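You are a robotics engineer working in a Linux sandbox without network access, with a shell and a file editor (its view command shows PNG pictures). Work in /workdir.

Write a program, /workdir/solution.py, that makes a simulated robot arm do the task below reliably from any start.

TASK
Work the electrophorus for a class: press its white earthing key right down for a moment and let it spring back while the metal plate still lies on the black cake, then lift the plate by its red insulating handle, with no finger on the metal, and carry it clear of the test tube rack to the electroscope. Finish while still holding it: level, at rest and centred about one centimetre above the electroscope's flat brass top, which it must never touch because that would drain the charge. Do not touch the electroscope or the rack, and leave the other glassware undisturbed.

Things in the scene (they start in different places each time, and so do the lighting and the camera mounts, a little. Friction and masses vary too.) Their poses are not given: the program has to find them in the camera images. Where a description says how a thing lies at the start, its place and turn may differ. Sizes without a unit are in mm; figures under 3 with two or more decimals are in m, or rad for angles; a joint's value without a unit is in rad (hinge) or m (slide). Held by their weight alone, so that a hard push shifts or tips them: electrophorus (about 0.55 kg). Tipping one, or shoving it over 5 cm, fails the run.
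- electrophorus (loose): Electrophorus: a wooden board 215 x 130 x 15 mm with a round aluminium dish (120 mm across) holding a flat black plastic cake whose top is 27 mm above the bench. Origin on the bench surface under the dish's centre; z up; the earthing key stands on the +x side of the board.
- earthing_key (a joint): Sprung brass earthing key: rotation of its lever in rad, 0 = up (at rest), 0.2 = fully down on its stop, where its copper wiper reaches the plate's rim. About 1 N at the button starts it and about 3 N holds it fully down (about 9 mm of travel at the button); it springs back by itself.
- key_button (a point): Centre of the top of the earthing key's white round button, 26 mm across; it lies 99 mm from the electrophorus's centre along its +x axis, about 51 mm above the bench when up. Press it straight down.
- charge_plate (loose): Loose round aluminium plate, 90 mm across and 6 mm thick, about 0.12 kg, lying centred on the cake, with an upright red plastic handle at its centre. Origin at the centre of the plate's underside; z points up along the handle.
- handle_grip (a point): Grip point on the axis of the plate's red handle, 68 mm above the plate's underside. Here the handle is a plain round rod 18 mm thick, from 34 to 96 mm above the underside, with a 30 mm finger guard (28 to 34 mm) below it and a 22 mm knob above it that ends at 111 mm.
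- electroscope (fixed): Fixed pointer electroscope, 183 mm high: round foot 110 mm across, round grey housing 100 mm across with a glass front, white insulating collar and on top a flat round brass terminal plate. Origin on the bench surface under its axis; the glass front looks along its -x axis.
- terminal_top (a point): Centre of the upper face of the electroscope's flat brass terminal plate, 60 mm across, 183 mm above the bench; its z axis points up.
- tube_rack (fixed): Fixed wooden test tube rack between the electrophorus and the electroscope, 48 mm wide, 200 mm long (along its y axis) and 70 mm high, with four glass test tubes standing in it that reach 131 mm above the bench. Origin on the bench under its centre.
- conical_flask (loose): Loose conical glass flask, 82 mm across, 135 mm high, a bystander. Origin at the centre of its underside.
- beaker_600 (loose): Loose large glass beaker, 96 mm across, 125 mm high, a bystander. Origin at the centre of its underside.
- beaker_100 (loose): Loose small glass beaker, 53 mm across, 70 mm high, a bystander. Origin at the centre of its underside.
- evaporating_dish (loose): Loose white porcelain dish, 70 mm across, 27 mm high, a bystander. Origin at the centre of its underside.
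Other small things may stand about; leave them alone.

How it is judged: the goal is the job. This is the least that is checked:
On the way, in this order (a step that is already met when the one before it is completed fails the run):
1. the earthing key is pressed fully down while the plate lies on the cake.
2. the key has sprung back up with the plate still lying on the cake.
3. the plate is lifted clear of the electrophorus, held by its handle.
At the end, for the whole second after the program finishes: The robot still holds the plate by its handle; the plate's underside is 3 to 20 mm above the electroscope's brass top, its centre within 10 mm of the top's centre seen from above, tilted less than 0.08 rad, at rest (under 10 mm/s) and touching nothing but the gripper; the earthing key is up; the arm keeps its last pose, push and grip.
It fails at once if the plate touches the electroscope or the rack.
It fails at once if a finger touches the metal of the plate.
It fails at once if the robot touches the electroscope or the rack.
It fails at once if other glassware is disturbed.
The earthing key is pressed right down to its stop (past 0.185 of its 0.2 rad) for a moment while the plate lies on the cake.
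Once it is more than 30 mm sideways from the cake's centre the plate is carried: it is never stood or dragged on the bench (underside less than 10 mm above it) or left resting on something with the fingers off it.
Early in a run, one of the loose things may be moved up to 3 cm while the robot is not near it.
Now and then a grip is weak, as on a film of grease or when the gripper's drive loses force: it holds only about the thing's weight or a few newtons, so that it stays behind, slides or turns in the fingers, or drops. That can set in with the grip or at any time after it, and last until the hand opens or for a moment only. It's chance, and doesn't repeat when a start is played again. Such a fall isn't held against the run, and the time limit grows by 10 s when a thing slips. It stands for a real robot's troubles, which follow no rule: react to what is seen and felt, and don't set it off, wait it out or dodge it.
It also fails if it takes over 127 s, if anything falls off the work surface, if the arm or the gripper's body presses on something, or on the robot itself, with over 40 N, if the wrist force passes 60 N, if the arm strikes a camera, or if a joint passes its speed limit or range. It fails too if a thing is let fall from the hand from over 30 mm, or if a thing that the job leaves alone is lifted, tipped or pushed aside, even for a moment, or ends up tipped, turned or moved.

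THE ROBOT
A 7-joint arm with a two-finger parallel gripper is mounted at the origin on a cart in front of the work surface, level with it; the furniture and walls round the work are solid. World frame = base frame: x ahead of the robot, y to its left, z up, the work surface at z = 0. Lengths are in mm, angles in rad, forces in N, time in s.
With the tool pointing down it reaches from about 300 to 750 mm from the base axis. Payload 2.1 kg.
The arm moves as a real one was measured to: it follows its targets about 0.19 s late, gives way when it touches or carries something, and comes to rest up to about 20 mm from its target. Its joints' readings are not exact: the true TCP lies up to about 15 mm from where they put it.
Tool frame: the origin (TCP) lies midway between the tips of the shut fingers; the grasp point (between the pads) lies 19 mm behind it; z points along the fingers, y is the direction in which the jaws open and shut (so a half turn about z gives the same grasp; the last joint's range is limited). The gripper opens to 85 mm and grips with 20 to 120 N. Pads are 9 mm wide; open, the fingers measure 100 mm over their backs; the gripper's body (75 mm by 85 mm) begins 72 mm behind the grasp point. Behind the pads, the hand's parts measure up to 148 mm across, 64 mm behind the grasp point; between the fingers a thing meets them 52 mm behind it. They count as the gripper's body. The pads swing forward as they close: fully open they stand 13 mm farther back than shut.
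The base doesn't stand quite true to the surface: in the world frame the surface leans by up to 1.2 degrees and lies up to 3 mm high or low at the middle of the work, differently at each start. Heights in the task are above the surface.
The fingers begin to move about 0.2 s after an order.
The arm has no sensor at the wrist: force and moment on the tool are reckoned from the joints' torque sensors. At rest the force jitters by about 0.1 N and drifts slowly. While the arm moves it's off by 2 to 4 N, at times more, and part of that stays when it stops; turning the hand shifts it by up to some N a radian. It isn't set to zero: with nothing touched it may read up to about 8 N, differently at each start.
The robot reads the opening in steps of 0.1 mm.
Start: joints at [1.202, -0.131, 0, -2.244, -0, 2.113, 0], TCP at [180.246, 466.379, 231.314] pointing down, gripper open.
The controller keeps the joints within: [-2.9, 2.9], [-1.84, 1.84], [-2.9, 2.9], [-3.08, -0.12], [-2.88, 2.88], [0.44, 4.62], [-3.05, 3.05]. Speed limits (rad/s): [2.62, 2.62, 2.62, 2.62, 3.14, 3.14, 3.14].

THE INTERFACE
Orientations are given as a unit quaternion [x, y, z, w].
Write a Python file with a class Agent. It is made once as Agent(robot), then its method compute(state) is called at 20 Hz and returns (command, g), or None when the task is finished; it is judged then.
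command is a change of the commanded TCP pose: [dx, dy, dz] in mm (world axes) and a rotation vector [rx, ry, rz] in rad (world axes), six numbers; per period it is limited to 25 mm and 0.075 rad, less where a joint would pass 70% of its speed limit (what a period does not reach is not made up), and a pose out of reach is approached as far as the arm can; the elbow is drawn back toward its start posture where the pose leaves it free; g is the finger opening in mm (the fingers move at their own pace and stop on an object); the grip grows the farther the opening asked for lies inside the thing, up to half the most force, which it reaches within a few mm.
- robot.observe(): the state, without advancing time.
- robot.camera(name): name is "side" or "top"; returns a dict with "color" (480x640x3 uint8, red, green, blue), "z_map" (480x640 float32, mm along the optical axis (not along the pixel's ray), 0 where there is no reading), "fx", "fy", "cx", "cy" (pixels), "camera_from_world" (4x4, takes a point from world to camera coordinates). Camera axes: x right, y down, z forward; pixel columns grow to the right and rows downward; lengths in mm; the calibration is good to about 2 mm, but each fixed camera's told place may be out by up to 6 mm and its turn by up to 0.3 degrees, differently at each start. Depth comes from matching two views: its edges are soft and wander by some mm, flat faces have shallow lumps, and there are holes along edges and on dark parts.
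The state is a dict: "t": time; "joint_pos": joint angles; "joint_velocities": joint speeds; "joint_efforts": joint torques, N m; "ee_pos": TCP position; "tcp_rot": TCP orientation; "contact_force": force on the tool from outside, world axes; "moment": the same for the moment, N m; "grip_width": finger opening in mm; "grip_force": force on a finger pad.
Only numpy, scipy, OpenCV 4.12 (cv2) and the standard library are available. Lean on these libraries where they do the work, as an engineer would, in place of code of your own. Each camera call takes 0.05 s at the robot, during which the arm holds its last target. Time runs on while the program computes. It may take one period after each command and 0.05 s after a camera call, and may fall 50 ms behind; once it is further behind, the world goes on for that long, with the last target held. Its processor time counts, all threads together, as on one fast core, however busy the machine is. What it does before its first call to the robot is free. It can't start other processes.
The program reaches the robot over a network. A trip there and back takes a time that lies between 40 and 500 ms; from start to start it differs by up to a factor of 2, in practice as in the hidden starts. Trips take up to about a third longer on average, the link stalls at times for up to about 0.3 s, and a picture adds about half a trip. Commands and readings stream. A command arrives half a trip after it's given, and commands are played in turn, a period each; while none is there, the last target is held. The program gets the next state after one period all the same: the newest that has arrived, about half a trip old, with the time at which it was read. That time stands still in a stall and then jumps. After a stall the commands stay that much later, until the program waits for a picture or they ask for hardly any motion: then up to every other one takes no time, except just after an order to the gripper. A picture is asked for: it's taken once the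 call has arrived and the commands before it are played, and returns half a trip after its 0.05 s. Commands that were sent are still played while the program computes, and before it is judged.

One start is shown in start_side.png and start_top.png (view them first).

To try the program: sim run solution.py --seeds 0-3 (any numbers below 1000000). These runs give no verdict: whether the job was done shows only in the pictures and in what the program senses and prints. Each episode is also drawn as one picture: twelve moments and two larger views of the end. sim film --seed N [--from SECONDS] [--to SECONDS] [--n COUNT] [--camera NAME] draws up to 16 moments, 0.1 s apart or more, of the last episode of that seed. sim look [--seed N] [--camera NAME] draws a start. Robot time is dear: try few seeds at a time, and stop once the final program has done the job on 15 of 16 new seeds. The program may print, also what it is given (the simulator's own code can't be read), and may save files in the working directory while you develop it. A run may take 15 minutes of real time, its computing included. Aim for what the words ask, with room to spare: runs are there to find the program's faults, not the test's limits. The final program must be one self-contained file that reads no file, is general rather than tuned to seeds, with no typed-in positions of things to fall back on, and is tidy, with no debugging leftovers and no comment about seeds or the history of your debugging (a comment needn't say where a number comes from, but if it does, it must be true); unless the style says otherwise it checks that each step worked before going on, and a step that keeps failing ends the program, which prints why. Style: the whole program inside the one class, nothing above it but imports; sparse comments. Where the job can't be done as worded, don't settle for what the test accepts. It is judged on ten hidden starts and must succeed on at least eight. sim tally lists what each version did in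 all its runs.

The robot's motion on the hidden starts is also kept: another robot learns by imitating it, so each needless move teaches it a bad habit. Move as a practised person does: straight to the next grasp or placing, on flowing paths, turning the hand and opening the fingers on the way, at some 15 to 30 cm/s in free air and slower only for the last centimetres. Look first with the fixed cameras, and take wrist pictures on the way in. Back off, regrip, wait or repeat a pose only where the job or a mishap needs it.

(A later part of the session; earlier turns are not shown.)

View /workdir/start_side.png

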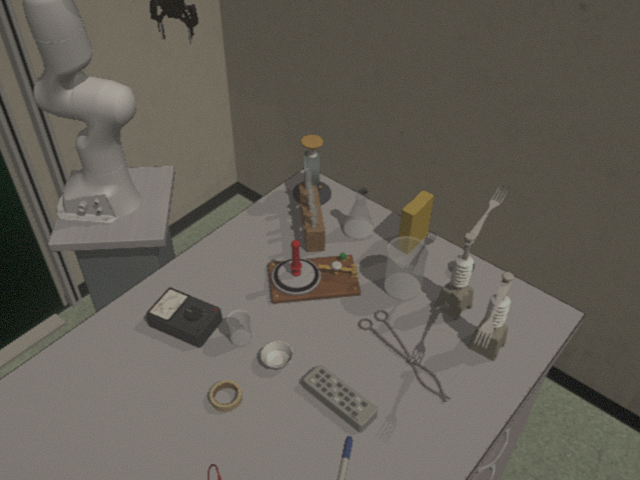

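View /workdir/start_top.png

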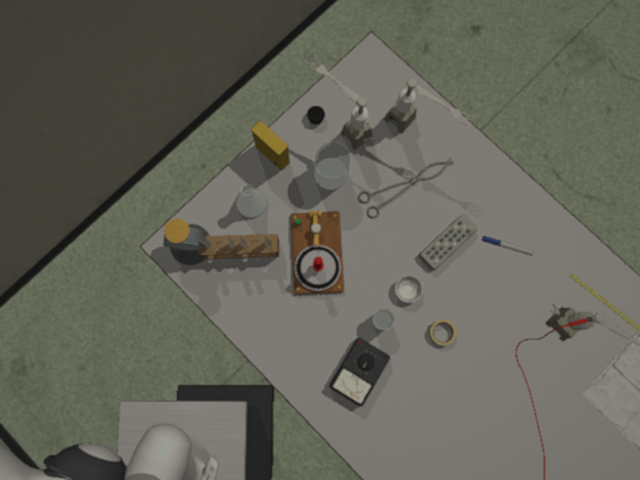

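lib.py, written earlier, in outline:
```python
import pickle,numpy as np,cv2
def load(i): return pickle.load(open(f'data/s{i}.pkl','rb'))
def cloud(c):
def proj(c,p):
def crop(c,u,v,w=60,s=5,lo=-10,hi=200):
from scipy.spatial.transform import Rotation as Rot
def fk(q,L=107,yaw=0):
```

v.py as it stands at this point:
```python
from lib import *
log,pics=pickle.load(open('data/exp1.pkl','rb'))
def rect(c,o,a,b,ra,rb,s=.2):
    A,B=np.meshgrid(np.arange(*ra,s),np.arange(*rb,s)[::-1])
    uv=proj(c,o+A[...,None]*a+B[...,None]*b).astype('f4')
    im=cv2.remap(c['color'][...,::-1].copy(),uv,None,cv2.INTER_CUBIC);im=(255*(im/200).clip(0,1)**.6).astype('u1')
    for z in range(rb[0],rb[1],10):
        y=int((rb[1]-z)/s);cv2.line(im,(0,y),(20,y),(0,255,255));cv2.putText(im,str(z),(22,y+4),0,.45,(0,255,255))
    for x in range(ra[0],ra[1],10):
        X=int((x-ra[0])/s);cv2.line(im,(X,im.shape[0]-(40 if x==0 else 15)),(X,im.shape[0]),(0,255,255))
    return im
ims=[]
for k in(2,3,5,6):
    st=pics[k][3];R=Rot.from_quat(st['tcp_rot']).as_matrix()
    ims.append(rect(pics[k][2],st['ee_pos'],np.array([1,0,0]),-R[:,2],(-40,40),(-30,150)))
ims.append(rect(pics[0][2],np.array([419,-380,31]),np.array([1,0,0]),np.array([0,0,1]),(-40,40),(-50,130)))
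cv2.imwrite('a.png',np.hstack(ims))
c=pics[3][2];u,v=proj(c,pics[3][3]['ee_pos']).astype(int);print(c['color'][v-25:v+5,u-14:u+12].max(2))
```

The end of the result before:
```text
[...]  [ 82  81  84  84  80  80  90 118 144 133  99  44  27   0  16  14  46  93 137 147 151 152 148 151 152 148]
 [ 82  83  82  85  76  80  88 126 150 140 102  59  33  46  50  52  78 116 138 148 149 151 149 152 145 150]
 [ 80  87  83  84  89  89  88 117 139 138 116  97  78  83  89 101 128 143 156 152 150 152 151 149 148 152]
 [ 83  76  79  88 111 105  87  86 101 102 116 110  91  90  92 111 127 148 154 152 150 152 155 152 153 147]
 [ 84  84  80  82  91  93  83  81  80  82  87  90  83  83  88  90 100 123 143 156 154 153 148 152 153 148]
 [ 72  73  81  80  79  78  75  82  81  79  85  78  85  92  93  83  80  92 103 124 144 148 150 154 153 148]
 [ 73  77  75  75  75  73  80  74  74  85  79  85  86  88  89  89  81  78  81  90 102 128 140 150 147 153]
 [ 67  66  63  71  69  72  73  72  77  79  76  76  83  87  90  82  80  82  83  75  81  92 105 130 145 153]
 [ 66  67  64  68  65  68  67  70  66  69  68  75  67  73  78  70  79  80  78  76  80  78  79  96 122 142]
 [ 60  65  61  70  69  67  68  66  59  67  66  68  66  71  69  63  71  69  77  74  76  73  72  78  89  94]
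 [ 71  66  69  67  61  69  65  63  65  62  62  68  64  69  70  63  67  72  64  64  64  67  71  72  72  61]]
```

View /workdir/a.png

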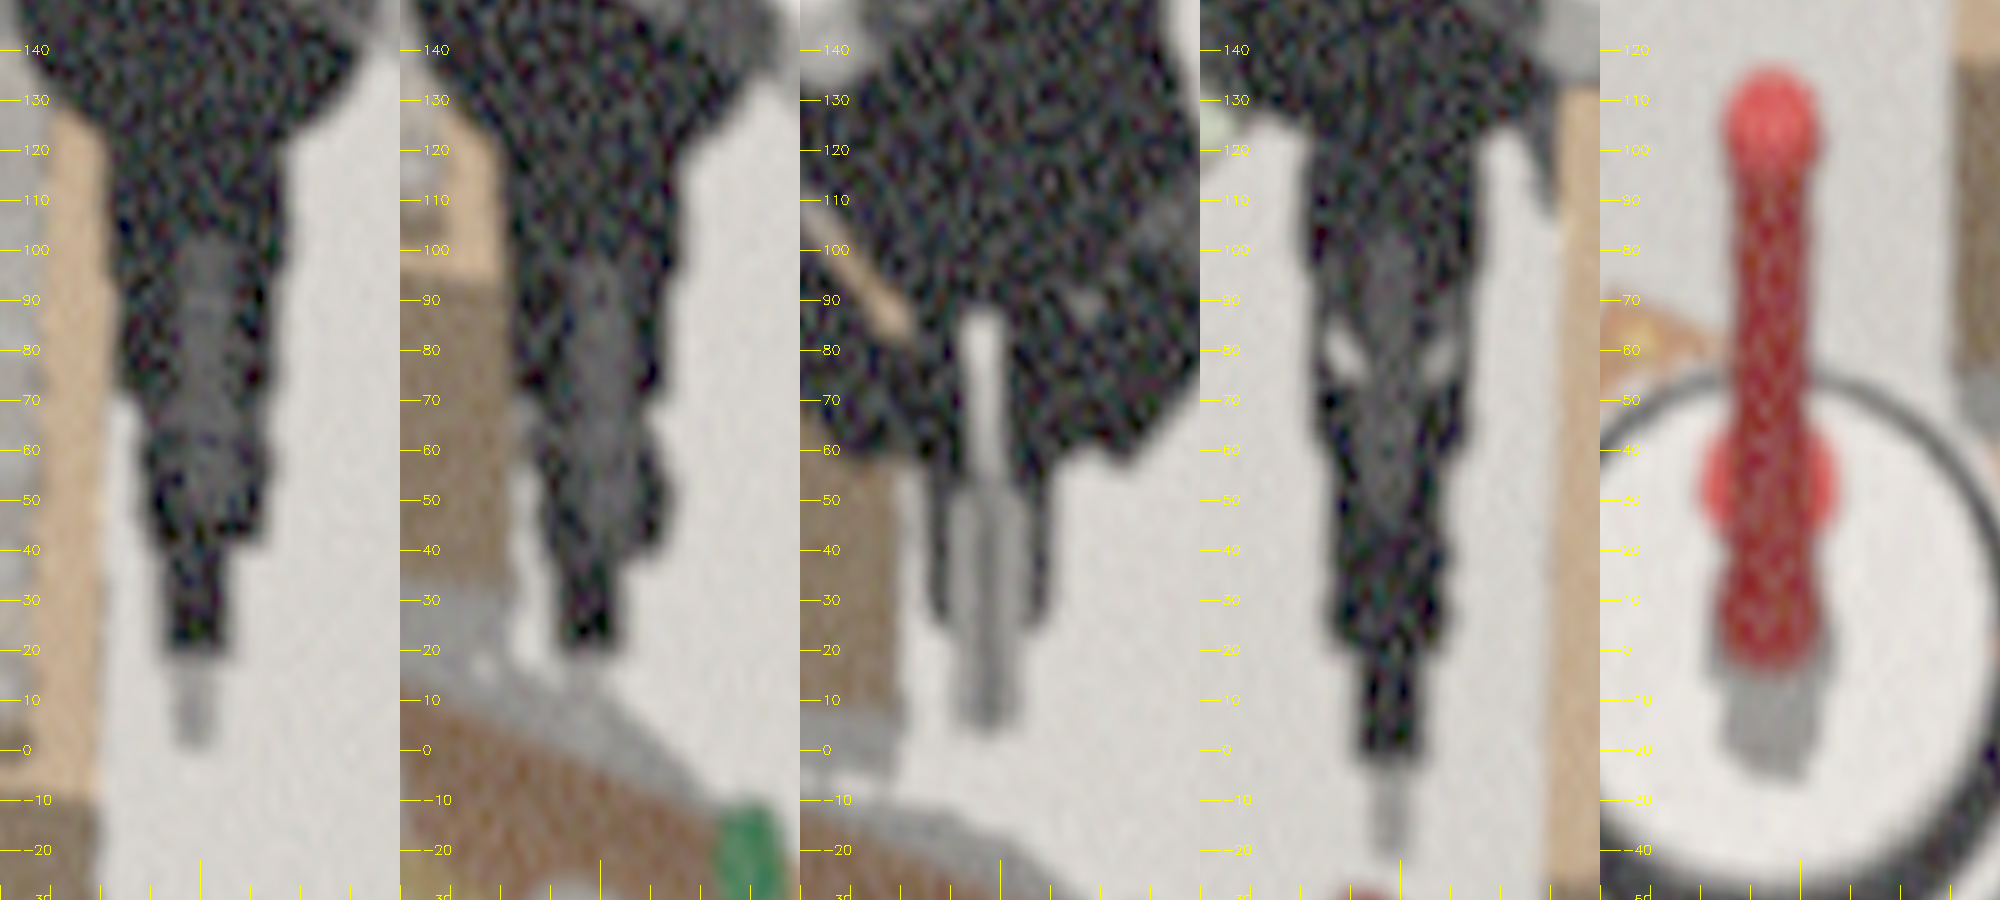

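```bash
cd /workdir; cat > solution.py <<'E'
from types import SimpleNamespace

import cv2
import numpy as np
from scipy.interpolate import BSpline
from scipy.spatial.transform import Rotation


class Agent:
    X, Y, Z = np.eye(3)
    PERIOD = 0.05
    CAKE_TOP, BUTTON_TOP, TERMINAL_TOP = 27.0, 51.0, 183.0
    BUTTON_RADIUS, BUTTON_TRAVEL = 99.0, 9.0

    LINKS = ((0, 333, 0), (0, 0, -1), (0, 316, 1), (82.5, 0, 1), (-82.5, 384, -1), (0, 0, 1), (88, 298.426, 1))
    SLACK = np.array([0.006, 0.008, 0.006, 0.014, 0.018, 0.019, 0.016])
    SAG = np.array([0, 0.008, 0, -0.010, 0, 0.012, 0])

    def __init__(self, robot):
        self.robot = robot
        self.level = Rotation.identity()
        self.mounts = {}
        self.white = {}
        self.opening = 85.0
        self.steps = self.job()

    def compute(self, state):
        self.state = state
        try:
            return next(self.steps, None)
        except RuntimeError as reason:
            print("Stopped:", reason)
            return None

    # Vision

    def look(self, name):
        shot = self.robot.camera(name)
        self.state = self.robot.observe()
        told = np.linalg.inv(shot["camera_from_world"])
        pose = self.mounts.setdefault(name, told)
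        return SimpleNamespace(
            name=name, rgb=shot["color"].astype(np.float32), depth=shot["z_map"], axes=pose[:3, :3], eye=pose[:3, 3],
            focal=np.array([shot["fx"], shot["fy"]]), centre=np.array([shot["cx"], shot["cy"]]))

    @staticmethod
    def project(view, points):
        local = (points - view.eye) @ view.axes
        return local[..., :2] / local[..., 2:] * view.focal + view.centre

    @staticmethod
    def cloud(view, mask):
        rows, cols = np.nonzero(mask & (view.depth > 0))
        rays = np.c_[(np.c_[cols, rows] - view.centre) / view.focal, np.ones(len(rows))]
        return view.eye + (rays * view.depth[rows, cols, None]) @ view.axes.T

    def tone(self, view, kind):
        r, g, b = cv2.split(view.rgb / self.white[view.name])
        if kind == "red":
            return (r - g) / (r + g + 0.1)
        if kind == "brass":
            return (r + g) / 2 - b
        if kind == "white":
            return b
        if kind == "black":
            return -np.tanh(2 * r)
        return (r + g + b) / 3

    def edge_support(self, view, image, outlines, signed=True):
        uv = self.project(view, outlines)
        along = np.gradient(uv, axis=-2)
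        along /= np.linalg.norm(along, axis=-1, keepdims=True)
        out = along[..., ::-1] * [1, -1]
        out *= np.sign(np.sum(out * (uv - uv.mean(-2, keepdims=True))))
        inner, outer = (cv2.remap(image, (uv + side * out).astype(np.float32), None, cv2.INTER_CUBIC)
                        for side in (-0.8, 0.8))
        step = inner - outer if signed else np.abs(inner - outer)
        return np.mean(step / (np.abs(step) + 0.15), axis=-1)

    def match(self, view, kind, outline, guess, axes, reach, signed=True):
        image = self.tone(view, kind)
        for span, step in ((np.broadcast_to(reach, 2), 2.0), ((2, 2), 0.25)):
            a, b = np.meshgrid(*(np.arange(-s, s + 0.01, step) for s in span))
            places = guess + np.c_[a.ravel(), b.ravel()] @ np.array(axes)
            support = self.edge_support(view, image, places[:, None] + outline, signed)
            guess = places[support.argmax()]
        return guess, support.max()

    def bearing(self, view, point):
        ray = (point - view.eye) / np.linalg.norm(point - view.eye)
        right = np.cross(ray, self.Z)
        return ray, right / np.linalg.norm(right)

    def round_outline(self, view, point, profile, count=64):
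        """Silhouette of an upright stack of (radius, bottom, top) cylinders, about its origin."""
        ray, right = self.bearing(view, point)
        up = np.cross(right, ray)
        turn = np.linspace(0, 2 * np.pi, 48)
        ring = np.c_[np.cos(turn), np.sin(turn), 0 * turn]
        canvas = np.zeros((960, 960), np.uint8)
        for radius, *ends in profile:
            points = np.vstack([radius * ring + z * self.Z for z in ends]) @ np.c_[right, up]
            cv2.fillConvexPoly(canvas, cv2.convexHull(np.rint(points * 4 + 480).astype(np.int32)), 1)
        edge = max(cv2.findContours(canvas, cv2.RETR_EXTERNAL, cv2.CHAIN_APPROX_NONE)[0], key=len)[:, 0]
        edge = edge[np.arange(count) * len(edge) // count]
        return (edge - 480) / 4 @ np.array([right, up])

    HANDLE = ((11, 6, 12), (9, 12, 96), (15, 28, 34), (11, 98, 106), (7, 106, 111))
    PLATE = ((45, 0, 6),)
    BUTTON = ((13, -5, 0),)
    TERMINAL = ((30, -3, 0),)

    def find_round(self, view, kind, profile, guess, reach):
        for span in (reach, 2):
            guess, support = self.match(view, kind, self.round_outline(view, guess, profile), guess, (self.X, self.Y), span)
        return guess, support

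    def search(self, view, kind, profile, heights, origin_height):
        count, labels, stats, _ = cv2.connectedComponentsWithStats((self.tone(view, kind) > 0.33).astype(np.uint8))
        best = None, 0.0
        for label in 1 + np.flatnonzero(stats[1:, cv2.CC_STAT_AREA] > 40):
            points = self.cloud(view, labels == label)
            points = points[(points[:, 2] > heights[0]) & (points[:, 2] < heights[1])]
            if len(points) > 10:
                guess = np.r_[np.median(points[:, :2], axis=0), origin_height]
                best = max(best, self.find_round(view, kind, profile, guess, 20), key=lambda found: found[1])
        return best

    def find_button(self, view, plate):
        turn, radius = (a.ravel() for a in np.meshgrid(np.arange(0, 2 * np.pi, 0.03), self.BUTTON_RADIUS + np.arange(-6, 7, 3)))
        places = np.c_[plate[0] + radius * np.cos(turn), plate[1] + radius * np.sin(turn), 0 * turn + self.BUTTON_TOP]
        support = self.edge_support(view, self.tone(view, "white"), places[:, None] + self.round_outline(view, plate, self.BUTTON, 24))
        return self.find_round(view, "white", self.BUTTON, places[support.argmax()], 4)

    def level_camera(self, view):
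        mask = np.zeros(view.depth.shape, bool)
        mask[::4, ::4] = True
        points, colours = self.cloud(view, mask), view.rgb[mask & (view.depth > 0)]
        design = np.c_[points[:, :2], np.ones(len(points))]
        plane = np.zeros(3)
        for band in (35, 15, 8, 7, 7):
            bench = (np.abs(points[:, 2] - design @ plane) < band) & (np.hypot(*points[:, :2].T) > 300)
            plane = np.linalg.lstsq(design[bench], points[bench, 2], rcond=None)[0]
        self.white[view.name] = np.median(colours[bench], axis=0)
        lean = np.cross([-plane[0], -plane[1], 1], self.Z)
        turn = Rotation.from_rotvec(lean).as_matrix()
        view.axes[:] = turn @ view.axes
        view.eye[:] = turn @ (view.eye - plane[2] * self.Z)
        return lean, plane[2]

    def find_finger(self, view, tcp, axis):
        ray, right = self.bearing(view, tcp)
        end = -23.3 * axis + (11 + self.state["grip_width"] / 2) * np.cross(right, self.Z)
        half = [(x, 0) for x in (0.8, 2.4, 4, 5.6)] + [(6.5, z) for z in range(1, 21, 3)] + [(9, 21), (11, 21.5)]
        half += [(13, z) for z in range(24, 48, 6)] + [(15, 55), (15.5, 65), (16, 75)]
        outline = np.r_[np.array(half)[::-1] * [-1, 1], half] @ np.array([right, -axis]) + end
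        return self.match(view, "black", outline, tcp, (right, np.cross(right, ray)), 34)
E
cat > v.py <<'E'
from lib import *
import time
from solution import Agent
class Fake:
    def __init__(s,d):s.d=d;s.k='0'
    def camera(s,n):return s.d[n+s.k]
    def observe(s):return s.d['st']
for i in range(8):
  for k in '01':
    f=Fake(load(i));f.k=k;a=Agent(f);t0=time.process_time()
    t=a.look('top');s=a.look('side');l1=a.level_camera(t);l2=a.level_camera(s)
    T,c1=a.search(t,'brass',a.TERMINAL,(165,200),183);H,c2=a.search(t,'red',a.HANDLE,(60,150),27)
    P,c3=a.find_round(t,'grey',a.PLATE,H,6);B,c4=a.find_button(t,P)
    T2,c5=a.find_round(s,'brass',a.TERMINAL,T,40);s.eye+=T-T2
    H2,c6=a.find_round(s,'red',a.HANDLE,H,40);B2,c7=a.find_button(s,H2);P2,c8=a.find_round(s,'grey',((45,6,6),),H2,6)
    print(i,l1[0][:2]*1e3,l2[0][:2]*1e3,T[:2],P[:2],'H-P',(H-P)[:2],round(np.hypot(*(B-P)[:2]),1),'dT',(T2-T)[:2],'dH',(H2-P)[:2],'dP',(P2-P)[:2],'dB',(B2-B)[:2],np.array([c1,c2,c3,c4,c5,c6,c7,c8])*10,round(time.process_time()-t0,2))
log,pics=pickle.load(open('data/exp1.pkl','rb'))
for k in(2,3,6):
    a=Agent(Fake({'side0':pics[k][2],'st':pics[k][3]}));s=a.look('side');a.level_camera(s);st=a.state
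    p,c=a.find_finger(s,st['ee_pos'],Rot.from_quat(st['tcp_rot']).as_matrix()[:,2]);print(p-st['ee_pos'],c)
E
python3 v.py
```

```text
Traceback (most recent call last):
  File "/workdir/v.py", line 10, in <module>
    f=Fake(load(i));f.k=k;a=Agent(f);t0=time.process_time()
                            ~~~~~^^^
  File "/workdir/solution.py", line 25, in __init__
    self.steps = self.job()
                 ^^^^^^^^
AttributeError: 'Agent' object has no attribute 'job'
```

```bash
cd /workdir; sed -i 's/^from solution import Agent/from solution import Agent\nAgent.job=lambda s:0/' v.py; python3 v.py; cp v.py t_start.py
```

```text
0 [-9.7  0.9] [-12.9  -5.2] [514.8 -22.6] [ 420.  -379.6] H-P [ 0.2 -0.5] 98.5 dT [-9.8  2. ] dH [2.5 3.2] dP [ 2. -2.] dB [ 1.8 -0.2] [7.4 6.9 8.2 7.8 6.5 6.  7.4 7.5] 0.45
0 [-11.9  -0.5] [-13.   -5.5] [514.2 -22.7] [ 420.  -379.7] H-P [ 0.  -0.2] 98.2 dT [-9.   2.8] dH [1.2 3. ] dP [ 1.5 -2.5] dB [ 1.5 -0.7] [7.4 6.9 8.2 7.8 6.6 5.9 7.4 7.6] 0.43
1 [ -1.1 -16.1] [  1.1 -17.3] [ 569.6 -101.3] [ 426.2 -375.9] H-P [ 0.5 -0.2] 99.6 dT [  6. -15.] dH [0.  5.5] dP [0.5 0. ] dB [-0.5  2.1] [7.2 7.  7.9 7.7 6.3 6.4 7.6 7.4] 0.32
1 [ -3.1 -16.9] [  1.1 -18. ] [ 569.2 -101.1] [ 426.3 -376.1] H-P [0.2 0. ] 99.3 dT [  6.2 -15.2] dH [-0.2  6. ] dP [0.  0.8] dB [-0.5  2.1] [7.1 7.  7.9 7.7 6.3 6.4 7.6 7.4] 0.33
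Traceback (most recent call last):
  File "/workdir/v.py", line 14, in <module>
    P,c3=a.find_round(t,'grey',a.PLATE,H,6);B,c4=a.find_button(t,P)
         ~~~~~~~~~~~~^^^^^^^^^^^^^^^^^^^^^^
  File "/workdir/solution.py", line 115, in find_round
    guess, support = self.match(view, kind, self.round_outline(view, guess, profile), guess, (self.X, self.Y), span)
                                            ~~~~~~~~~~~~~~~~~~^^^^^^^^^^^^^^^^^^^^^^
  File "/workdir/solution.py", line 96, in round_outline
    ray, right = self.bearing(view, point)
                 ~~~~~~~~~~~~^^^^^^^^^^^^^
  File "/workdir/solution.py", line 90, in bearing
    ray = (point - view.eye) / np.linalg.norm(point - view.eye)
           ~~~~~~^~~~~~~~~~
TypeError: unsupported operand type(s) for -: 'NoneType' and 'float'
```

```bash
cd /workdir; python3 - <<'E'
s=open('solution.py').read()
a=s.index("        count, labels");b=s.index("    def find_button")
s=s[:a]+'''        mask = (self.tone(view, kind) > 0.4) & (view.depth > 0)
        z = self.cloud(view, mask)[:, 2]
        mask[mask] = (z > heights[0]) & (z < heights[1])
        _, labels, stats, _ = cv2.connectedComponentsWithStats(mask.astype(np.uint8))
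        best = None, 0.0
        for label in 1 + np.flatnonzero(stats[1:, cv2.CC_STAT_AREA] > 15):
            guess = np.r_[np.median(self.cloud(view, labels == label)[:, :2], axis=0), origin_height]
            best = max(best, self.find_round(view, kind, profile, guess, 16), key=lambda found: found[1])
        return best

'''+s[b:]
open('solution.py','w').write(s)
s=open('t_start.py').read()
s=s.replace("for i in range(8):","ims=[]\nfor i in range(8):").replace("    print(i,l1","""    ray,right=a.bearing(s,P2);up=np.cross(right,ray);A,Bb=np.meshgrid(np.arange(-65,65,.2),np.arange(-50,100,.2)[::-1]);uv=a.project(s,P2+A[...,None]*right+Bb[...,None]*up).astype('f4')
    ims.append(np.hstack([cv2.remap(s.rgb[...,::-1].copy(),uv,None,2)*1.3,cv2.remap(a.tone(s,'red'),uv,None,2)[...,None].repeat(3,2)*400]))
    print(i,l1""")
s=s.replace("log,pics=","""im=np.mean(ims,0).clip(0,255).astype('u1')
for pr in(a.HANDLE,((45,6,6),)):
  for o in a.round_outline(s,P2,pr):
    for k in(0,650):cv2.circle(im,(int((o@right+65)*5+k),int((100-o@up)*5)),2,(0,255,0),-1)
cv2.imwrite('a.png',im)
log,pics=""")
open('t_start.py','w').write(s)
E
python3 t_start.py
```

View /workdir/a.png

```text
0 [-9.7  0.9] [-12.9  -5.2] [514.8 -22.6] [ 420.1 -379.5] H-P [ 0.  -0.5] 98.5 dT [-9.8  2. ] dH [2.2 3.5] dP [ 2.  -2.2] dB [ 1.8 -0.2] [7.4 6.9 8.2 7.8 6.5 5.9 7.4 7.5] 0.57
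0 [-11.9  -0.5] [-13.   -5.5] [514.2 -22.7] [ 420.  -379.5] H-P [ 0.  -0.2] 98.5 dT [-9.   2.8] dH [1.2 3. ] dP [ 1.5 -2.8] dB [ 1.3 -0.7] [7.4 6.9 8.2 7.8 6.6 5.9 7.4 7.6] 0.42
1 [ -1.1 -16.1] [  1.1 -17.3] [ 569.6 -101.3] [ 426.4 -375.9] H-P [ 0.2 -0.2] 99.4 dT [  6. -15.] dH [-0.2  5.8] dP [0.5 0. ] dB [-0.3  2.1] [7.2 7.  7.9 7.7 6.3 6.4 7.6 7.4] 0.45
1 [ -3.1 -16.9] [  1.1 -18. ] [ 569.2 -101.1] [ 426.3 -376.1] H-P [0.2 0. ] 99.3 dT [  6.2 -15.2] dH [-0.2  6. ] dP [0.  0.8] dB [-0.5  2.1] [7.1 7.  7.9 7.7 6.3 6.4 7.6 7.4] 0.44
Traceback (most recent call last):
  File "/workdir/t_start.py", line 15, in <module>
    P,c3=a.find_round(t,'grey',a.PLATE,H,6);B,c4=a.find_button(t,P)
         ~~~~~~~~~~~~^^^^^^^^^^^^^^^^^^^^^^
  File "/workdir/solution.py", line 115, in find_round
    guess, support = self.match(view, kind, self.round_outline(view, guess, profile), guess, (self.X, self.Y), span)
                                            ~~~~~~~~~~~~~~~~~~^^^^^^^^^^^^^^^^^^^^^^
  File "/workdir/solution.py", line 96, in round_outline
    ray, right = self.bearing(view, point)
                 ~~~~~~~~~~~~^^^^^^^^^^^^^
  File "/workdir/solution.py", line 90, in bearing
    ray = (point - view.eye) / np.linalg.norm(point - view.eye)
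           ~~~~~~^~~~~~~~~~
TypeError: unsupported operand type(s) for -: 'NoneType' and 'float'
```

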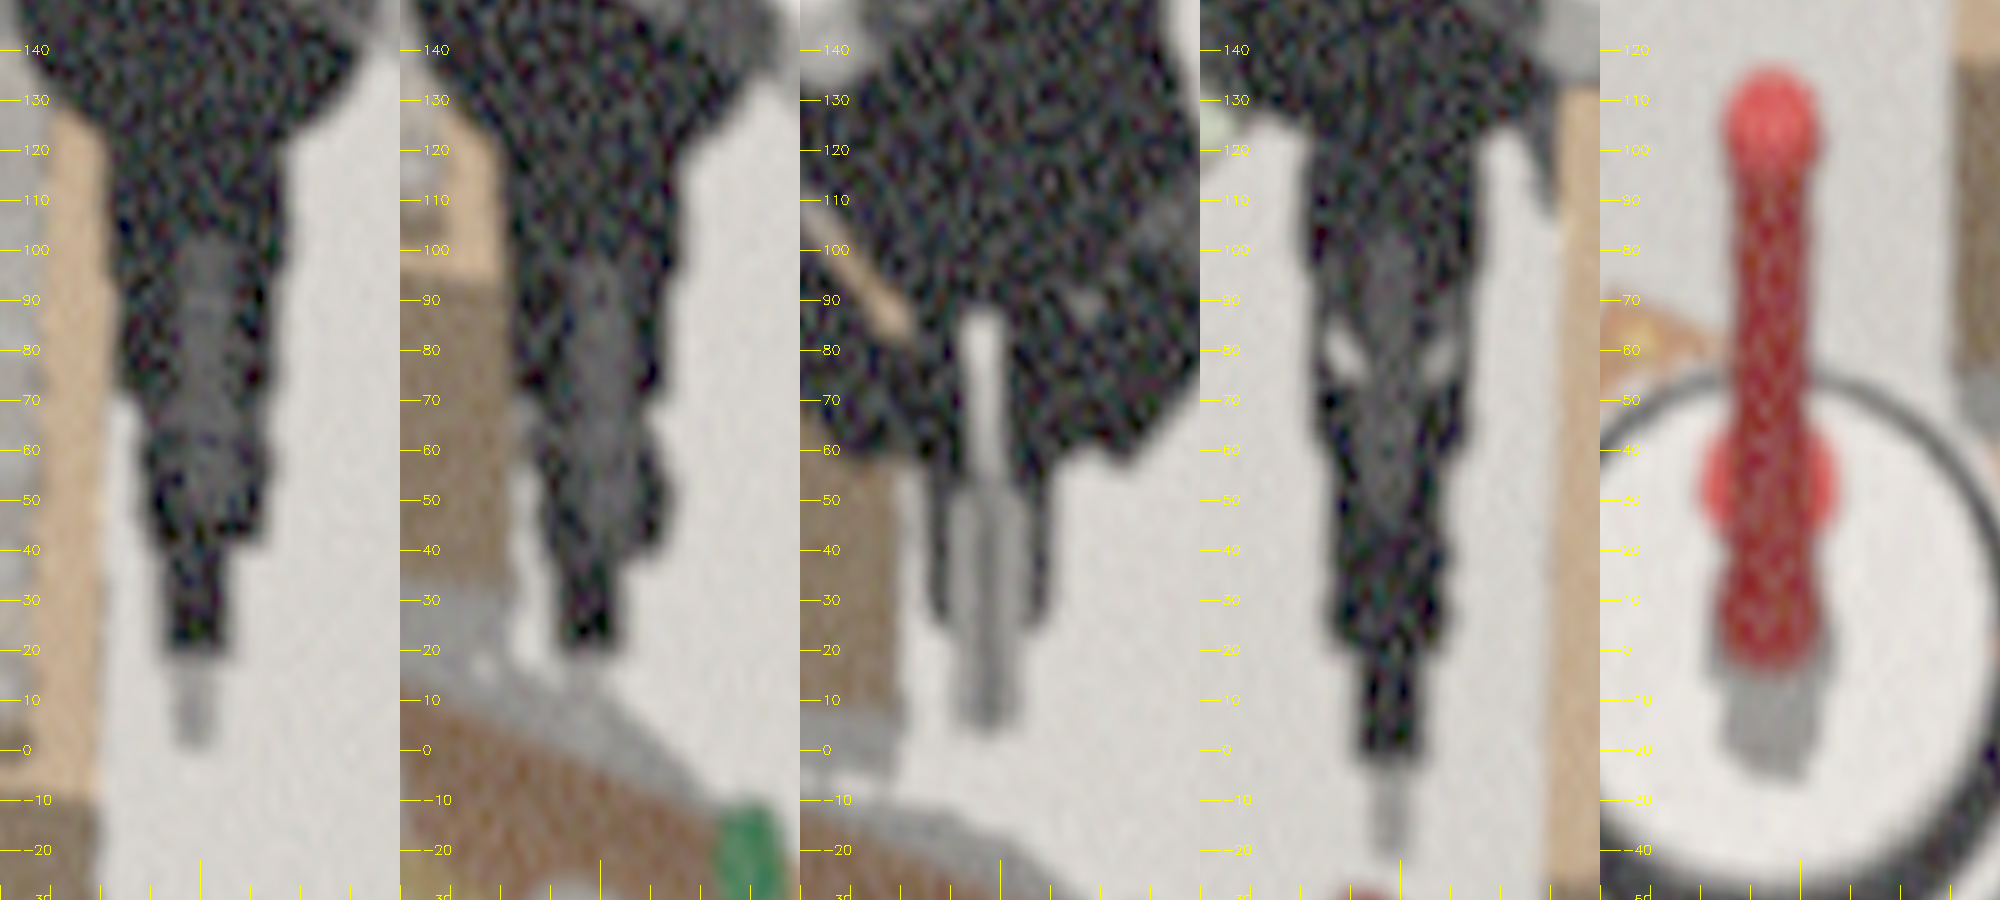

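```bash
cd /workdir; cat > v.py <<'E'
exec(open('t_start.py').read().split('ims=[]')[0])
for i in range(8):
    a=Agent(Fake(load(i)));t=a.look('top');a.level_camera(t)
    for kind in('red','brass'):
      im=a.tone(t,kind);n,l,st,c=cv2.connectedComponentsWithStats((im>.4).astype('u1'))
      print(i,kind,[(c[k].astype(int).tolist(),int(st[k,4]),round(float(np.median(im[l==k])),2),len(a.cloud(t,l==k)),int(np.median(np.r_[a.cloud(t,l==k)[:,2],0]))) for k in range(1,n) if st[k,4]>25])
E
python3 v.py
```

```text
0 red [([334, 295], 93, 0.56, 93, 91), ([583, 323], 51, 0.53, 32, 164)]
0 brass [([268, 137], 556, 0.62, 427, 129), ([181, 249], 486, 0.6, 331, 177), ([354, 248], 89, 0.48, 89, 20), ([344, 271], 47, 0.49, 47, 34), ([606, 300], 137, 0.44, 137, 2), ([335, 292], 31, 0.43, 31, 106), ([583, 323], 28, 0.43, 18, 163)]
1 red [([327, 279], 90, 0.57, 75, 99), ([572, 308], 54, 0.53, 38, 160)]
1 brass [([255, 127], 535, 0.63, 333, 129), ([209, 214], 452, 0.5, 309, 176), ([334, 229], 63, 0.46, 61, 20), ([330, 252], 42, 0.47, 29, 24), ([601, 288], 162, 0.45, 162, -3), ([328, 276], 29, 0.46, 22, 111), ([573, 307], 26, 0.44, 20, 156)]
2 red [([301, 275], 87, 0.54, 28, 51), ([575, 307], 49, 0.52, 38, 162)]
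2 brass [([260, 133], 528, 0.63, 377, 130), ([157, 232], 462, 0.61, 310, 175), ([318, 229], 93, 0.5, 93, 21), ([290, 247], 61, 0.4, 61, 5), ([310, 251], 58, 0.51, 44, 30), ([602, 287], 142, 0.44, 142, 0), ([275, 289], 47, 0.42, 47, 12)]
3 red [([306, 291], 81, 0.53, 41, 77), ([577, 312], 52, 0.53, 43, 165)]
3 brass [([263, 133], 522, 0.64, 352, 126), ([178, 226], 439, 0.51, 290, 175), ([311, 241], 88, 0.46, 87, 24), ([308, 264], 36, 0.45, 36, 31), ([603, 290], 120, 0.43, 119, 2), ([579, 312], 26, 0.43, 25, 167)]
4 red [([305, 289], 87, 0.54, 72, 85), ([578, 312], 56, 0.52, 37, 161)]
4 brass [([252, 146], 518, 0.59, 436, 125), ([167, 250], 461, 0.52, 348, 171), ([322, 242], 65, 0.47, 64, 26), ([313, 264], 53, 0.48, 52, 31), ([603, 289], 123, 0.45, 123, -2)]
5 red [([324, 273], 92, 0.53, 60, 71), ([573, 311], 52, 0.53, 43, 164)]
5 brass [([259, 139], 494, 0.59, 369, 123), ([333, 226], 72, 0.46, 72, 14), ([204, 233], 442, 0.52, 353, 176), ([329, 248], 47, 0.5, 47, 24), ([601, 292], 113, 0.44, 113, -2)]
6 red []
6 brass [([262, 129], 478, 0.54, 314, 129), ([205, 223], 423, 0.46, 336, 178), ([595, 298], 47, 0.41, 47, 1), ([626, 323], 37, 0.42, 37, -3)]
7 red [([314, 269], 92, 0.53, 63, 83), ([567, 311], 50, 0.53, 32, 167)]
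7 brass [([251, 129], 533, 0.62, 450, 127), ([159, 228], 483, 0.55, 419, 170), ([333, 223], 81, 0.48, 81, 16), ([324, 245], 50, 0.53, 49, 25), ([598, 293], 126, 0.44, 124, 2)]
```

```bash
cd /workdir; python3 - <<'E'
s=open('solution.py').read()
a=s.index("    def search");b=s.index("    def find_button")
s=s[:a]+'''    def spots(self, view, kind, size, height, count):
        """The strongest blobs of a colour within the arm's reach, placed at the given height."""
        image = self.tone(view, kind)
        image = cv2.blur(image, (size, size)) - 0.5 * cv2.blur(image, (3 * size, 3 * size))
        rows, cols = np.nonzero((image == cv2.dilate(image, np.ones((21, 21), np.uint8))) & (image > 0.08))
        rays = np.c_[(np.c_[cols, rows] - view.centre) / view.focal, np.ones(len(rows))] @ view.axes.T
        places = (view.eye + rays * (height - view.eye[2]) / rays[:, 2:])[np.argsort(-image[rows, cols])]
        distance = np.hypot(*places[:, :2].T)
        return places[(distance > 280) & (distance < 800)][:count]

    def find_terminal(self, top):
        for spot in self.spots(top, "brass", 17, self.TERMINAL_TOP, 4):
            terminal, support = self.find_round(top, "brass", self.TERMINAL, spot, 10)
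            mask = cv2.circle(np.zeros(top.depth.shape, np.uint8), self.project(top, terminal).astype(int).tolist(), 8, 1, -1)
            heights = self.cloud(top, mask > 0)[:, 2]
            if support > 0.5 and len(heights) and abs(np.median(heights) - self.TERMINAL_TOP) < 25:
                return terminal, support
        raise RuntimeError("the electroscope's brass top is not in sight")

    def find_plate(self, view):
        for spot in self.spots(view, "red", 7, self.CAKE_TOP + 60, 3):
            handle, red = self.find_round(view, "red", self.HANDLE, spot - 60 * self.Z, 16)
            plate, rim = self.find_round(view, "grey", self.PLATE, handle, 8)
            if red > 0.3 and rim > 0.3:
                return handle, red
        raise RuntimeError("the plate is not in sight")

'''+s[b:]
open('solution.py','w').write(s)
s=open('t_start.py').read()
s=s.replace("a.search(t,'brass',a.TERMINAL,(165,200),183)","a.find_terminal(t)").replace("a.search(t,'red',a.HANDLE,(60,150),27)","a.find_plate(t)")
open('t_start.py','w').write(s)
E
python3 t_start.py
```

View /workdir/a.png

```text
0 [-9.7  0.9] [-12.9  -5.2] [514.8 -22.6] [ 420.  -379.7] H-P [ 0.2 -0.2] 98.4 dT [-9.8  2. ] dH [2.2 3.5] dP [ 2.2 -2. ] dB [1.8 0. ] [7.4 6.9 8.2 7.8 6.5 6.  7.4 7.5] 0.65
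0 [-11.9  -0.5] [-13.   -5.5] [514.4 -22.4] [ 420.  -379.5] H-P [ 0.  -0.2] 98.3 dT [-9.2  2.2] dH [1.5 3.5] dP [ 1.8 -2.2] dB [1.8 0. ] [7.4 6.9 8.2 7.8 6.6 5.9 7.4 7.6] 0.53
1 [ -1.1 -16.1] [  1.1 -17.3] [ 569.5 -101.5] [ 426.5 -376. ] H-P [0. 0.] 99.3 dT [  6.2 -15. ] dH [-0.5  5.8] dP [0. 0.] dB [-0.8  1.8] [7.2 7.  7.9 7.7 6.3 6.4 7.6 7.4] 0.54
1 [ -3.1 -16.9] [  1.1 -18. ] [ 569.4 -101.3] [ 426.4 -376.1] H-P [0.2 0. ] 99.3 dT [  6.  -15.2] dH [-0.2  6.2] dP [0. 1.] dB [-0.3  2.1] [7.1 7.  7.9 7.7 6.3 6.4 7.6 7.4] 0.54
2 [-16.8   6. ] [-17.    6.8] [551.2  29.7] [ 452.7 -305.5] H-P [0. 0.] 98.6 dT [-3.8  2. ] dH [0.8 3.5] dP [ 1.2 -2. ] dB [1.2 1.2] [7.4 6.8 7.9 7.9 6.9 5.4 7.2 7.3] 0.49
2 [-16.5   6.9] [-14.4   7.2] [551.5  29.5] [ 452.7 -305.6] H-P [0. 0.] 98.6 dT [-4.   3.8] dH [1.2 2.8] dP [ 1.2 -3.2] dB [ 1.6 -0.2] [7.4 6.9 7.9 7.9 6.9 5.5 7.3 7.3] 0.4
3 [-1.4 18.7] [-5.6 20.4] [556.7 -23.3] [ 408.3 -321.7] H-P [0. 0.] 99.9 dT [5.5 4.2] dH [-0.5  4.5] dP [-0.8 -1. ] dB [-1.1  1.3] [7.1 6.7 8.  7.8 6.3 5.7 7.5 7.4] 0.45
3 [-3.  20.1] [-4.3 20. ] [556.8 -23.2] [ 408.4 -321.8] H-P [0.2 0. ] 99.8 dT [5.2 4.5] dH [-0.5  4.2] dP [-0.5 -1.5] dB [-1.1  0.6] [7.1 6.7 8.  7.8 6.3 5.7 7.5 7.2] 0.44
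4 [  1.4 -14.6] [ -1.5 -12.9] [535.3 -12. ] [ 436.  -323.1] H-P [0.8 0.2] 98.0 dT [2.5 8.2] dH [ 0.2 -0.8] dP [ 0.2 -6.8] dB [ 2.1 -5.2] [7.1 6.7 7.9 7.8 6.4 5.2 7.4 7.2] 0.45
4 [  1.  -13.6] [ -2.4 -14.3] [535.4 -12.2] [ 436.1 -323.4] H-P [0.8 0.5] 98.0 dT [2.  8.2] dH [ 0.8 -0.8] dP [ 0.8 -6.8] dB [ 2.3 -4.7] [7.1 6.7 7.9 7.8 6.4 5.3 7.3 7.3] 0.43
5 [-17.5  -1. ] [-13.9   1.4] [552.6 -87. ] [ 462.3 -369.6] H-P [0.  0.2] 98.2 dT [-2.5 -3.8] dH [0.5 3. ] dP [ 0.2 -2.5] dB [ 0.5 -0.4] [7.2 6.9 7.9 7.9 6.5 6.3 7.9 7.5] 0.48
5 [-17.1  -1. ] [-15.8   0.5] [552.7 -87.1] [ 462.3 -369.6] H-P [0.  0.2] 98.2 dT [-3. -5.] dH [0.8 4. ] dP [ 0.8 -1.5] dB [1.  0.4] [7.2 6.9 7.9 7.9 6.5 6.3 7.9 7.4] 0.45
6 [ -0.9 -10.4] [ -3.7 -11.6] [550.2 -95. ] [ 440.3 -388.3] H-P [0.2 0. ] 97.8 dT [6.  7.5] dH [-1.8  5.5] dP [-2. -1.] dB [-2.  -0.2] [6.9 6.4 7.6 7.4 6.5 6.2 7.6 7.5] 0.41
6 [ -1.4 -12.1] [ -2.1 -10.7] [549.9 -94.9] [ 440.1 -388.2] H-P [0.2 0. ] 97.8 dT [6.5 8. ] dH [-2.   4.8] dP [-2.  -1.2] dB [-2.5 -0.6] [6.9 6.4 7.6 7.4 6.5 6.2 7.5 7.5] 0.39
7 [-17.1  14.9] [-12.6   9.9] [546.1 -10. ] [ 461.6 -364.5] H-P [-0.2  0. ] 97.1 dT [-5.   2.8] dH [-1.8  1.8] dP [-2.  -4.8] dB [-1.2 -3.6] [7.3 7.  8.  8.  6.6 6.  7.8 7.5] 0.43
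7 [-17.3  14.6] [-14.   11.2] [546. -10.] [ 461.3 -364.5] H-P [0. 0.] 97.3 dT [-5.   2.5] dH [-1.5  2. ] dP [-1.8 -4.2] dB [-1.2 -3.4] [7.3 7.  8.  8.  6.7 6.  7.8 7.5] 0.41
[-1.3  4.9  4.8] 0.7523831
[-2.1  4.8  4.2] 0.72798884
[-3.2  5.9  6.1] 0.71368825
```

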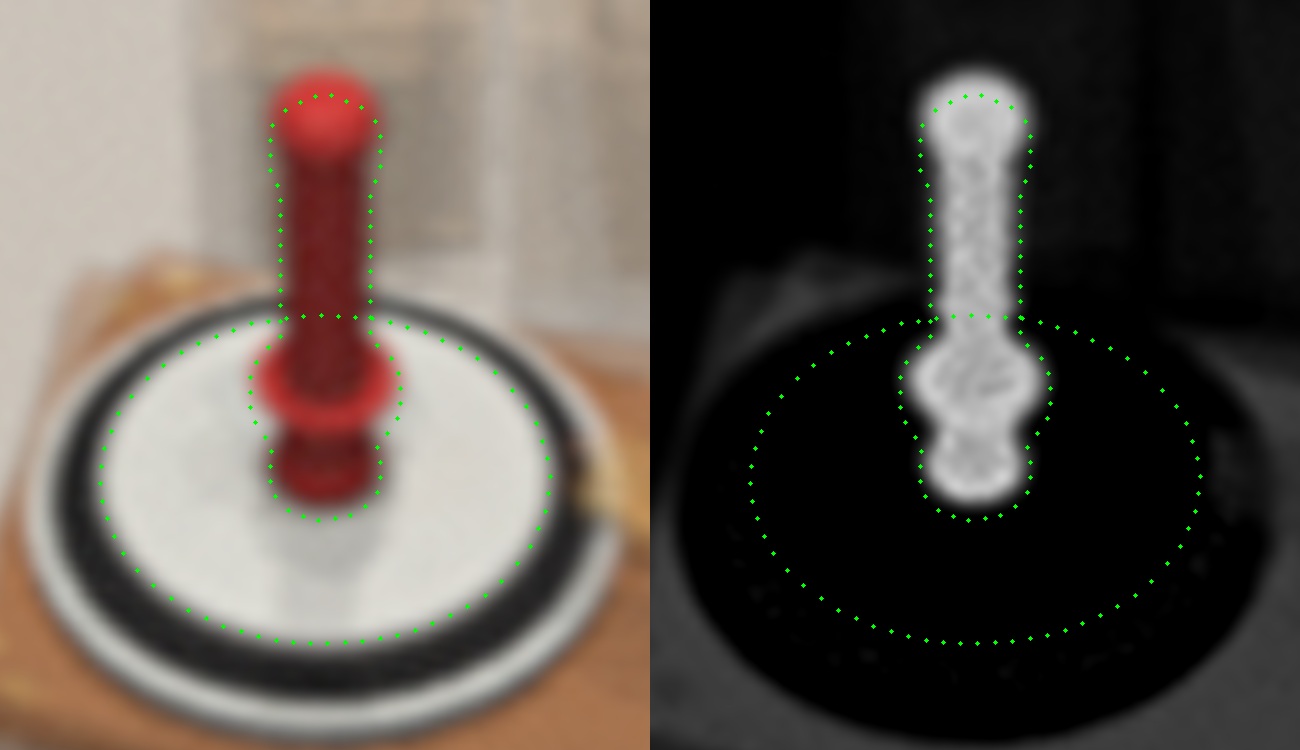

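```bash
cd /workdir; python3 - <<'E'
s=open('solution.py').read()
s=s.replace("""for z in ends]) @ np.c_[right, up]
""","""for z in ends])
            points = points @ np.c_[right, up] / (1 + points @ ray / np.linalg.norm(point - view.eye))[:, None]
""").replace("PLATE = ((45, 0, 6),)","PLATE = ((45, 3, 6),)").replace("(11, 98, 106), (7, 106, 111)","(11, 98, 108), (8, 108, 111)")
s+='''
    # Motion

    def kinematics(self, joints):
        frame, axes, origins = np.eye(4), [], []
        for (a, d, s), angle in zip(self.LINKS, joints):
            c, ct, st = 1 - abs(s), np.cos(angle), np.sin(angle)
            frame = frame @ [[ct, -st, 0, a], [st * c, ct * c, -s, -s * d], [st * s, ct * s, c, c * d], [0, 0, 0, 1]]
            axes.append(frame[:3, 2])
            origins.append(frame[:3, 3])
        jacobian = np.c_[np.cross(axes, frame[:3, 3] - origins), axes].T
        return frame[:3, 3], Rotation.from_matrix(frame[:3, :3]), jacobian

    def tcp(self):
        return self.level.apply(self.state["ee_pos"]) + self.offset

    def attitude(self):
        return self.level * Rotation.from_quat(self.state["tcp_rot"])

    def command(self, place, attitude):
        place, attitude = self.level.inv().apply(place - self.offset), self.level.inv() * attitude
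        here, turn, jacobian = self.kinematics(self.joints)
        inverse = np.linalg.pinv(jacobian)
        change = inverse @ np.r_[place - here, (attitude * turn.inv()).as_rotvec()]
        change -= 0.04 * self.joints[2] * (np.eye(7) - inverse @ jacobian)[2]
        self.joints += change
        self.lead = np.clip(self.lead + np.clip(8 * change, -0.4 * self.SLACK, 0.4 * self.SLACK), -self.SLACK, self.SLACK)
        extra = jacobian @ (self.lead - self.sag)
        place, attitude = place + extra[:3], Rotation.from_rotvec(extra[3:]) * attitude
        step = np.r_[place - self.sent[0], (attitude * self.sent[1].inv()).as_rotvec()]
        self.sent = place, attitude
        return step, self.opening

    def planned(self):
        place, attitude, _ = self.kinematics(self.joints)
        return self.level.apply(place) + self.offset, self.level * attitude

    def glide(self, points, attitude, speed):
        start, first = self.planned()
        points = np.vstack([start, points])
        order = min(2, len(points) - 1)
        knots = np.r_[[0] * order, np.linspace(0, 1, len(points) - order + 1), [1] * order]
        curve = BSpline(knots, points, order)
        grid = np.linspace(0, 1, 300)
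        arc = np.r_[0, np.cumsum(np.linalg.norm(np.diff(curve(grid), axis=0), axis=1))]
        turn = (attitude * first.inv()).as_rotvec()
        ramp = np.clip(np.sqrt(arc[-1] / 300), 0.3, 0.9)
        duration = max(2 * ramp, arc[-1] / speed + ramp, np.linalg.norm(turn) + ramp)
        t = np.arange(self.PERIOD / 2, duration, self.PERIOD)
        pace = np.sin(np.pi / 2 * np.minimum(np.minimum(t, duration - t) / ramp, 1)) ** 2
        for share in np.cumsum(pace) / pace.sum():
            yield self.command(curve(np.interp(share * arc[-1], arc, grid)), Rotation.from_rotvec(share * turn) * first)

    def wait(self, seconds):
        for _ in range(round(seconds / self.PERIOD)):
            yield np.zeros(6), self.opening

    @staticmethod
    def pointing_down(direction):
        return Rotation.from_euler("xz", [np.pi, np.arctan2(direction[1], direction[0])])

    def job(self):
        top, side = self.look("top"), self.look("side")
        (l1, h1), (l2, h2) = self.level_camera(top), self.level_camera(side)
        self.level = Rotation.from_rotvec((l1 + l2) / 2)
        terminal, _ = self.find_terminal(top)
        seen, _ = self.find_round(side, "brass", self.TERMINAL, terminal, 36)
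        side.eye += terminal - seen
        plate, _ = self.find_plate(top)
        button, _ = self.find_button(top, plate)
        self.offset = (terminal - seen) / 2 - self.level.apply((plate + terminal) / 2 * [1, 1, 0]) * self.Z
        self.joints = np.array([1.202, -0.131, 0, -2.244, 0, 2.113, 0])
        self.sent = self.kinematics(self.joints)[:2]
        self.lead, self.sag = np.zeros(7), self.SAG.copy()
        self.opening = 0
        Z = self.Z
        att = self.pointing_down(self.bearing(side, button)[1])
        yield from self.glide([(self.tcp() + button) / 2 * [1.15, 1, 0] + 270 * Z, button + 200 * Z, button + 50 * Z], att, 300)
        top, side = self.look("top"), self.look("side")
        p, c = self.find_finger(side, self.tcp(), self.attitude().apply(Z))
        print('finger', p - self.tcp(), c, 'track', self.tcp() - self.planned()[0])
        self.offset += p - self.tcp()
        plate2, c = self.find_round(side, "red", self.HANDLE, plate, 40)
        button2, c2 = self.find_button(side, plate2)
        print(plate2 - plate, button2 - button, c, c2)
        plate, button = plate2, button2
        yield from self.glide([button + 10 * Z], att, 100)
        f0 = self.state['contact_force'][2]
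        for z in np.arange(10, -32, -0.5):
            yield self.command(button + z * Z, att)
            if self.state['contact_force'][2] > f0 + 7: break
        self.look('top'); self.look('side')
        print('pressed', z, self.tcp() - button, self.state['contact_force'][2] - f0)
        ray = self.bearing(side, button)[0]
        if self.state['contact_force'][2] < f0 + 5: return
        self.offset += ray * (button[2] - 9 - self.tcp()[2]) / ray[2]
        for c in self.glide([button + 125 * Z, plate + 150 * Z, plate + 54 * Z], att, 150):
            if self.planned()[0][2] > 90: self.opening = 50
            yield c
        yield from self.wait(.3)
        self.look('side')
        print('track', self.tcp() - self.planned()[0])
        self.opening = 5
        yield from self.wait(1.5)
        self.look('side')
        print(self.state['grip_width'], self.state['grip_force'])
        att = self.pointing_down([1, .7])
        yield from self.glide([plate + 270 * Z, terminal + 130 * Z, terminal + 90 * Z], att, 200)
        top, side = self.look("top"), self.look("side")
        print('track', self.tcp() - self.planned()[0])
        yield from self.glide([terminal + 76 * Z], att, 200)
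        top, side = self.look("top"), self.look("side")
        print('track', self.tcp() - self.planned()[0])
'''
open('solution.py','w').write(s)
E
cat > wrap.txt <<'E'


import pickle, traceback
np.set_printoptions(precision=2, suppress=True)
Base = Agent
class Agent(Base):
    def __init__(s, robot):
        s.LOG=[]; s.PICS=[]
        class Rb:
            def observe(_): return robot.observe()
            def camera(_, n):
                c=robot.camera(n); s.PICS.append(dict(name=n,shot=c,st=robot.observe(),i=len(s.LOG),offset=np.copy(getattr(s,'offset',0)))); return c
        super().__init__(Rb())
    def compute(s, st):
        try: o=super().compute(st)
        except Exception: print(traceback.format_exc()); o=None
        if o is None:
            h=int(abs(s.PICS[0]['shot']['camera_from_world'][0][3])*1000); print('log',h)
            pickle.dump((s.LOG,s.PICS,s.mounts,s.white,s.level),open(f'/workdir/data/r{h}.pkl','wb'))
        else: s.LOG.append(dict(st=st,p=s.sent[0],r=s.sent[1].as_quat(),q=s.joints.copy(),g=o[1],lead=s.lead.copy(),sag=s.sag.copy()))
        return o
E
cat > go.sh <<'E'
cat solution.py wrap.txt > dev.py; sim run dev.py --seeds $1
E
sh go.sh 0-1
```

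```text
seed 0: ran (24.37 s, 0.17 s of it while the program computed)
  peaks (forces smoothed over 0.04 s; joint_speed as a share of its limit): {'wrist_N': 10.86, 'joint_speed': 0.33}
  printed:
    finger [1.6  1.16 1.19] 0.733744 track [-2.14 -0.89 -4.07]
    [ 2.25 -0.75  0.  ] [ 1.75 -1.75  0.  ] 0.53897107 0.6604352
    pressed -7.5 [-8.12  2.86 -1.23] 10.718604257745346
    track [-2.04  1.7  -2.92]
    16.236 58.80977043798339
    track [-2.54 -0.82 -5.34]
    track [-2.89 -1.42 -5.09]
    log 315344
seed 1: ran (24.55 s, 0.33 s of it while the program computed)
  peaks (forces smoothed over 0.04 s; joint_speed as a share of its limit): {'wrist_N': 10.54, 'joint_speed': 0.31}
  printed:
    finger [0.15 4.45 4.03] 0.7138233 track [-2.06 -1.08 -3.94]
    [0.5 3.5 0. ] [-0.78  1.08  0.  ] 0.6641831 0.6588661
    pressed -9.0 [-6.59  0.26 -1.68] 9.553442211167745
    track [-1.95  1.57 -2.94]
    16.236 58.67728965000424
    track [-1.49  0.75 -8.43]
    track [-2.11  1.46 -6.29]
    log 323249
seed 0 drawn, picture: /workdir/pics/film_11_0.png
seed 1 drawn, picture: /workdir/pics/film_11_1.png
2 run
```

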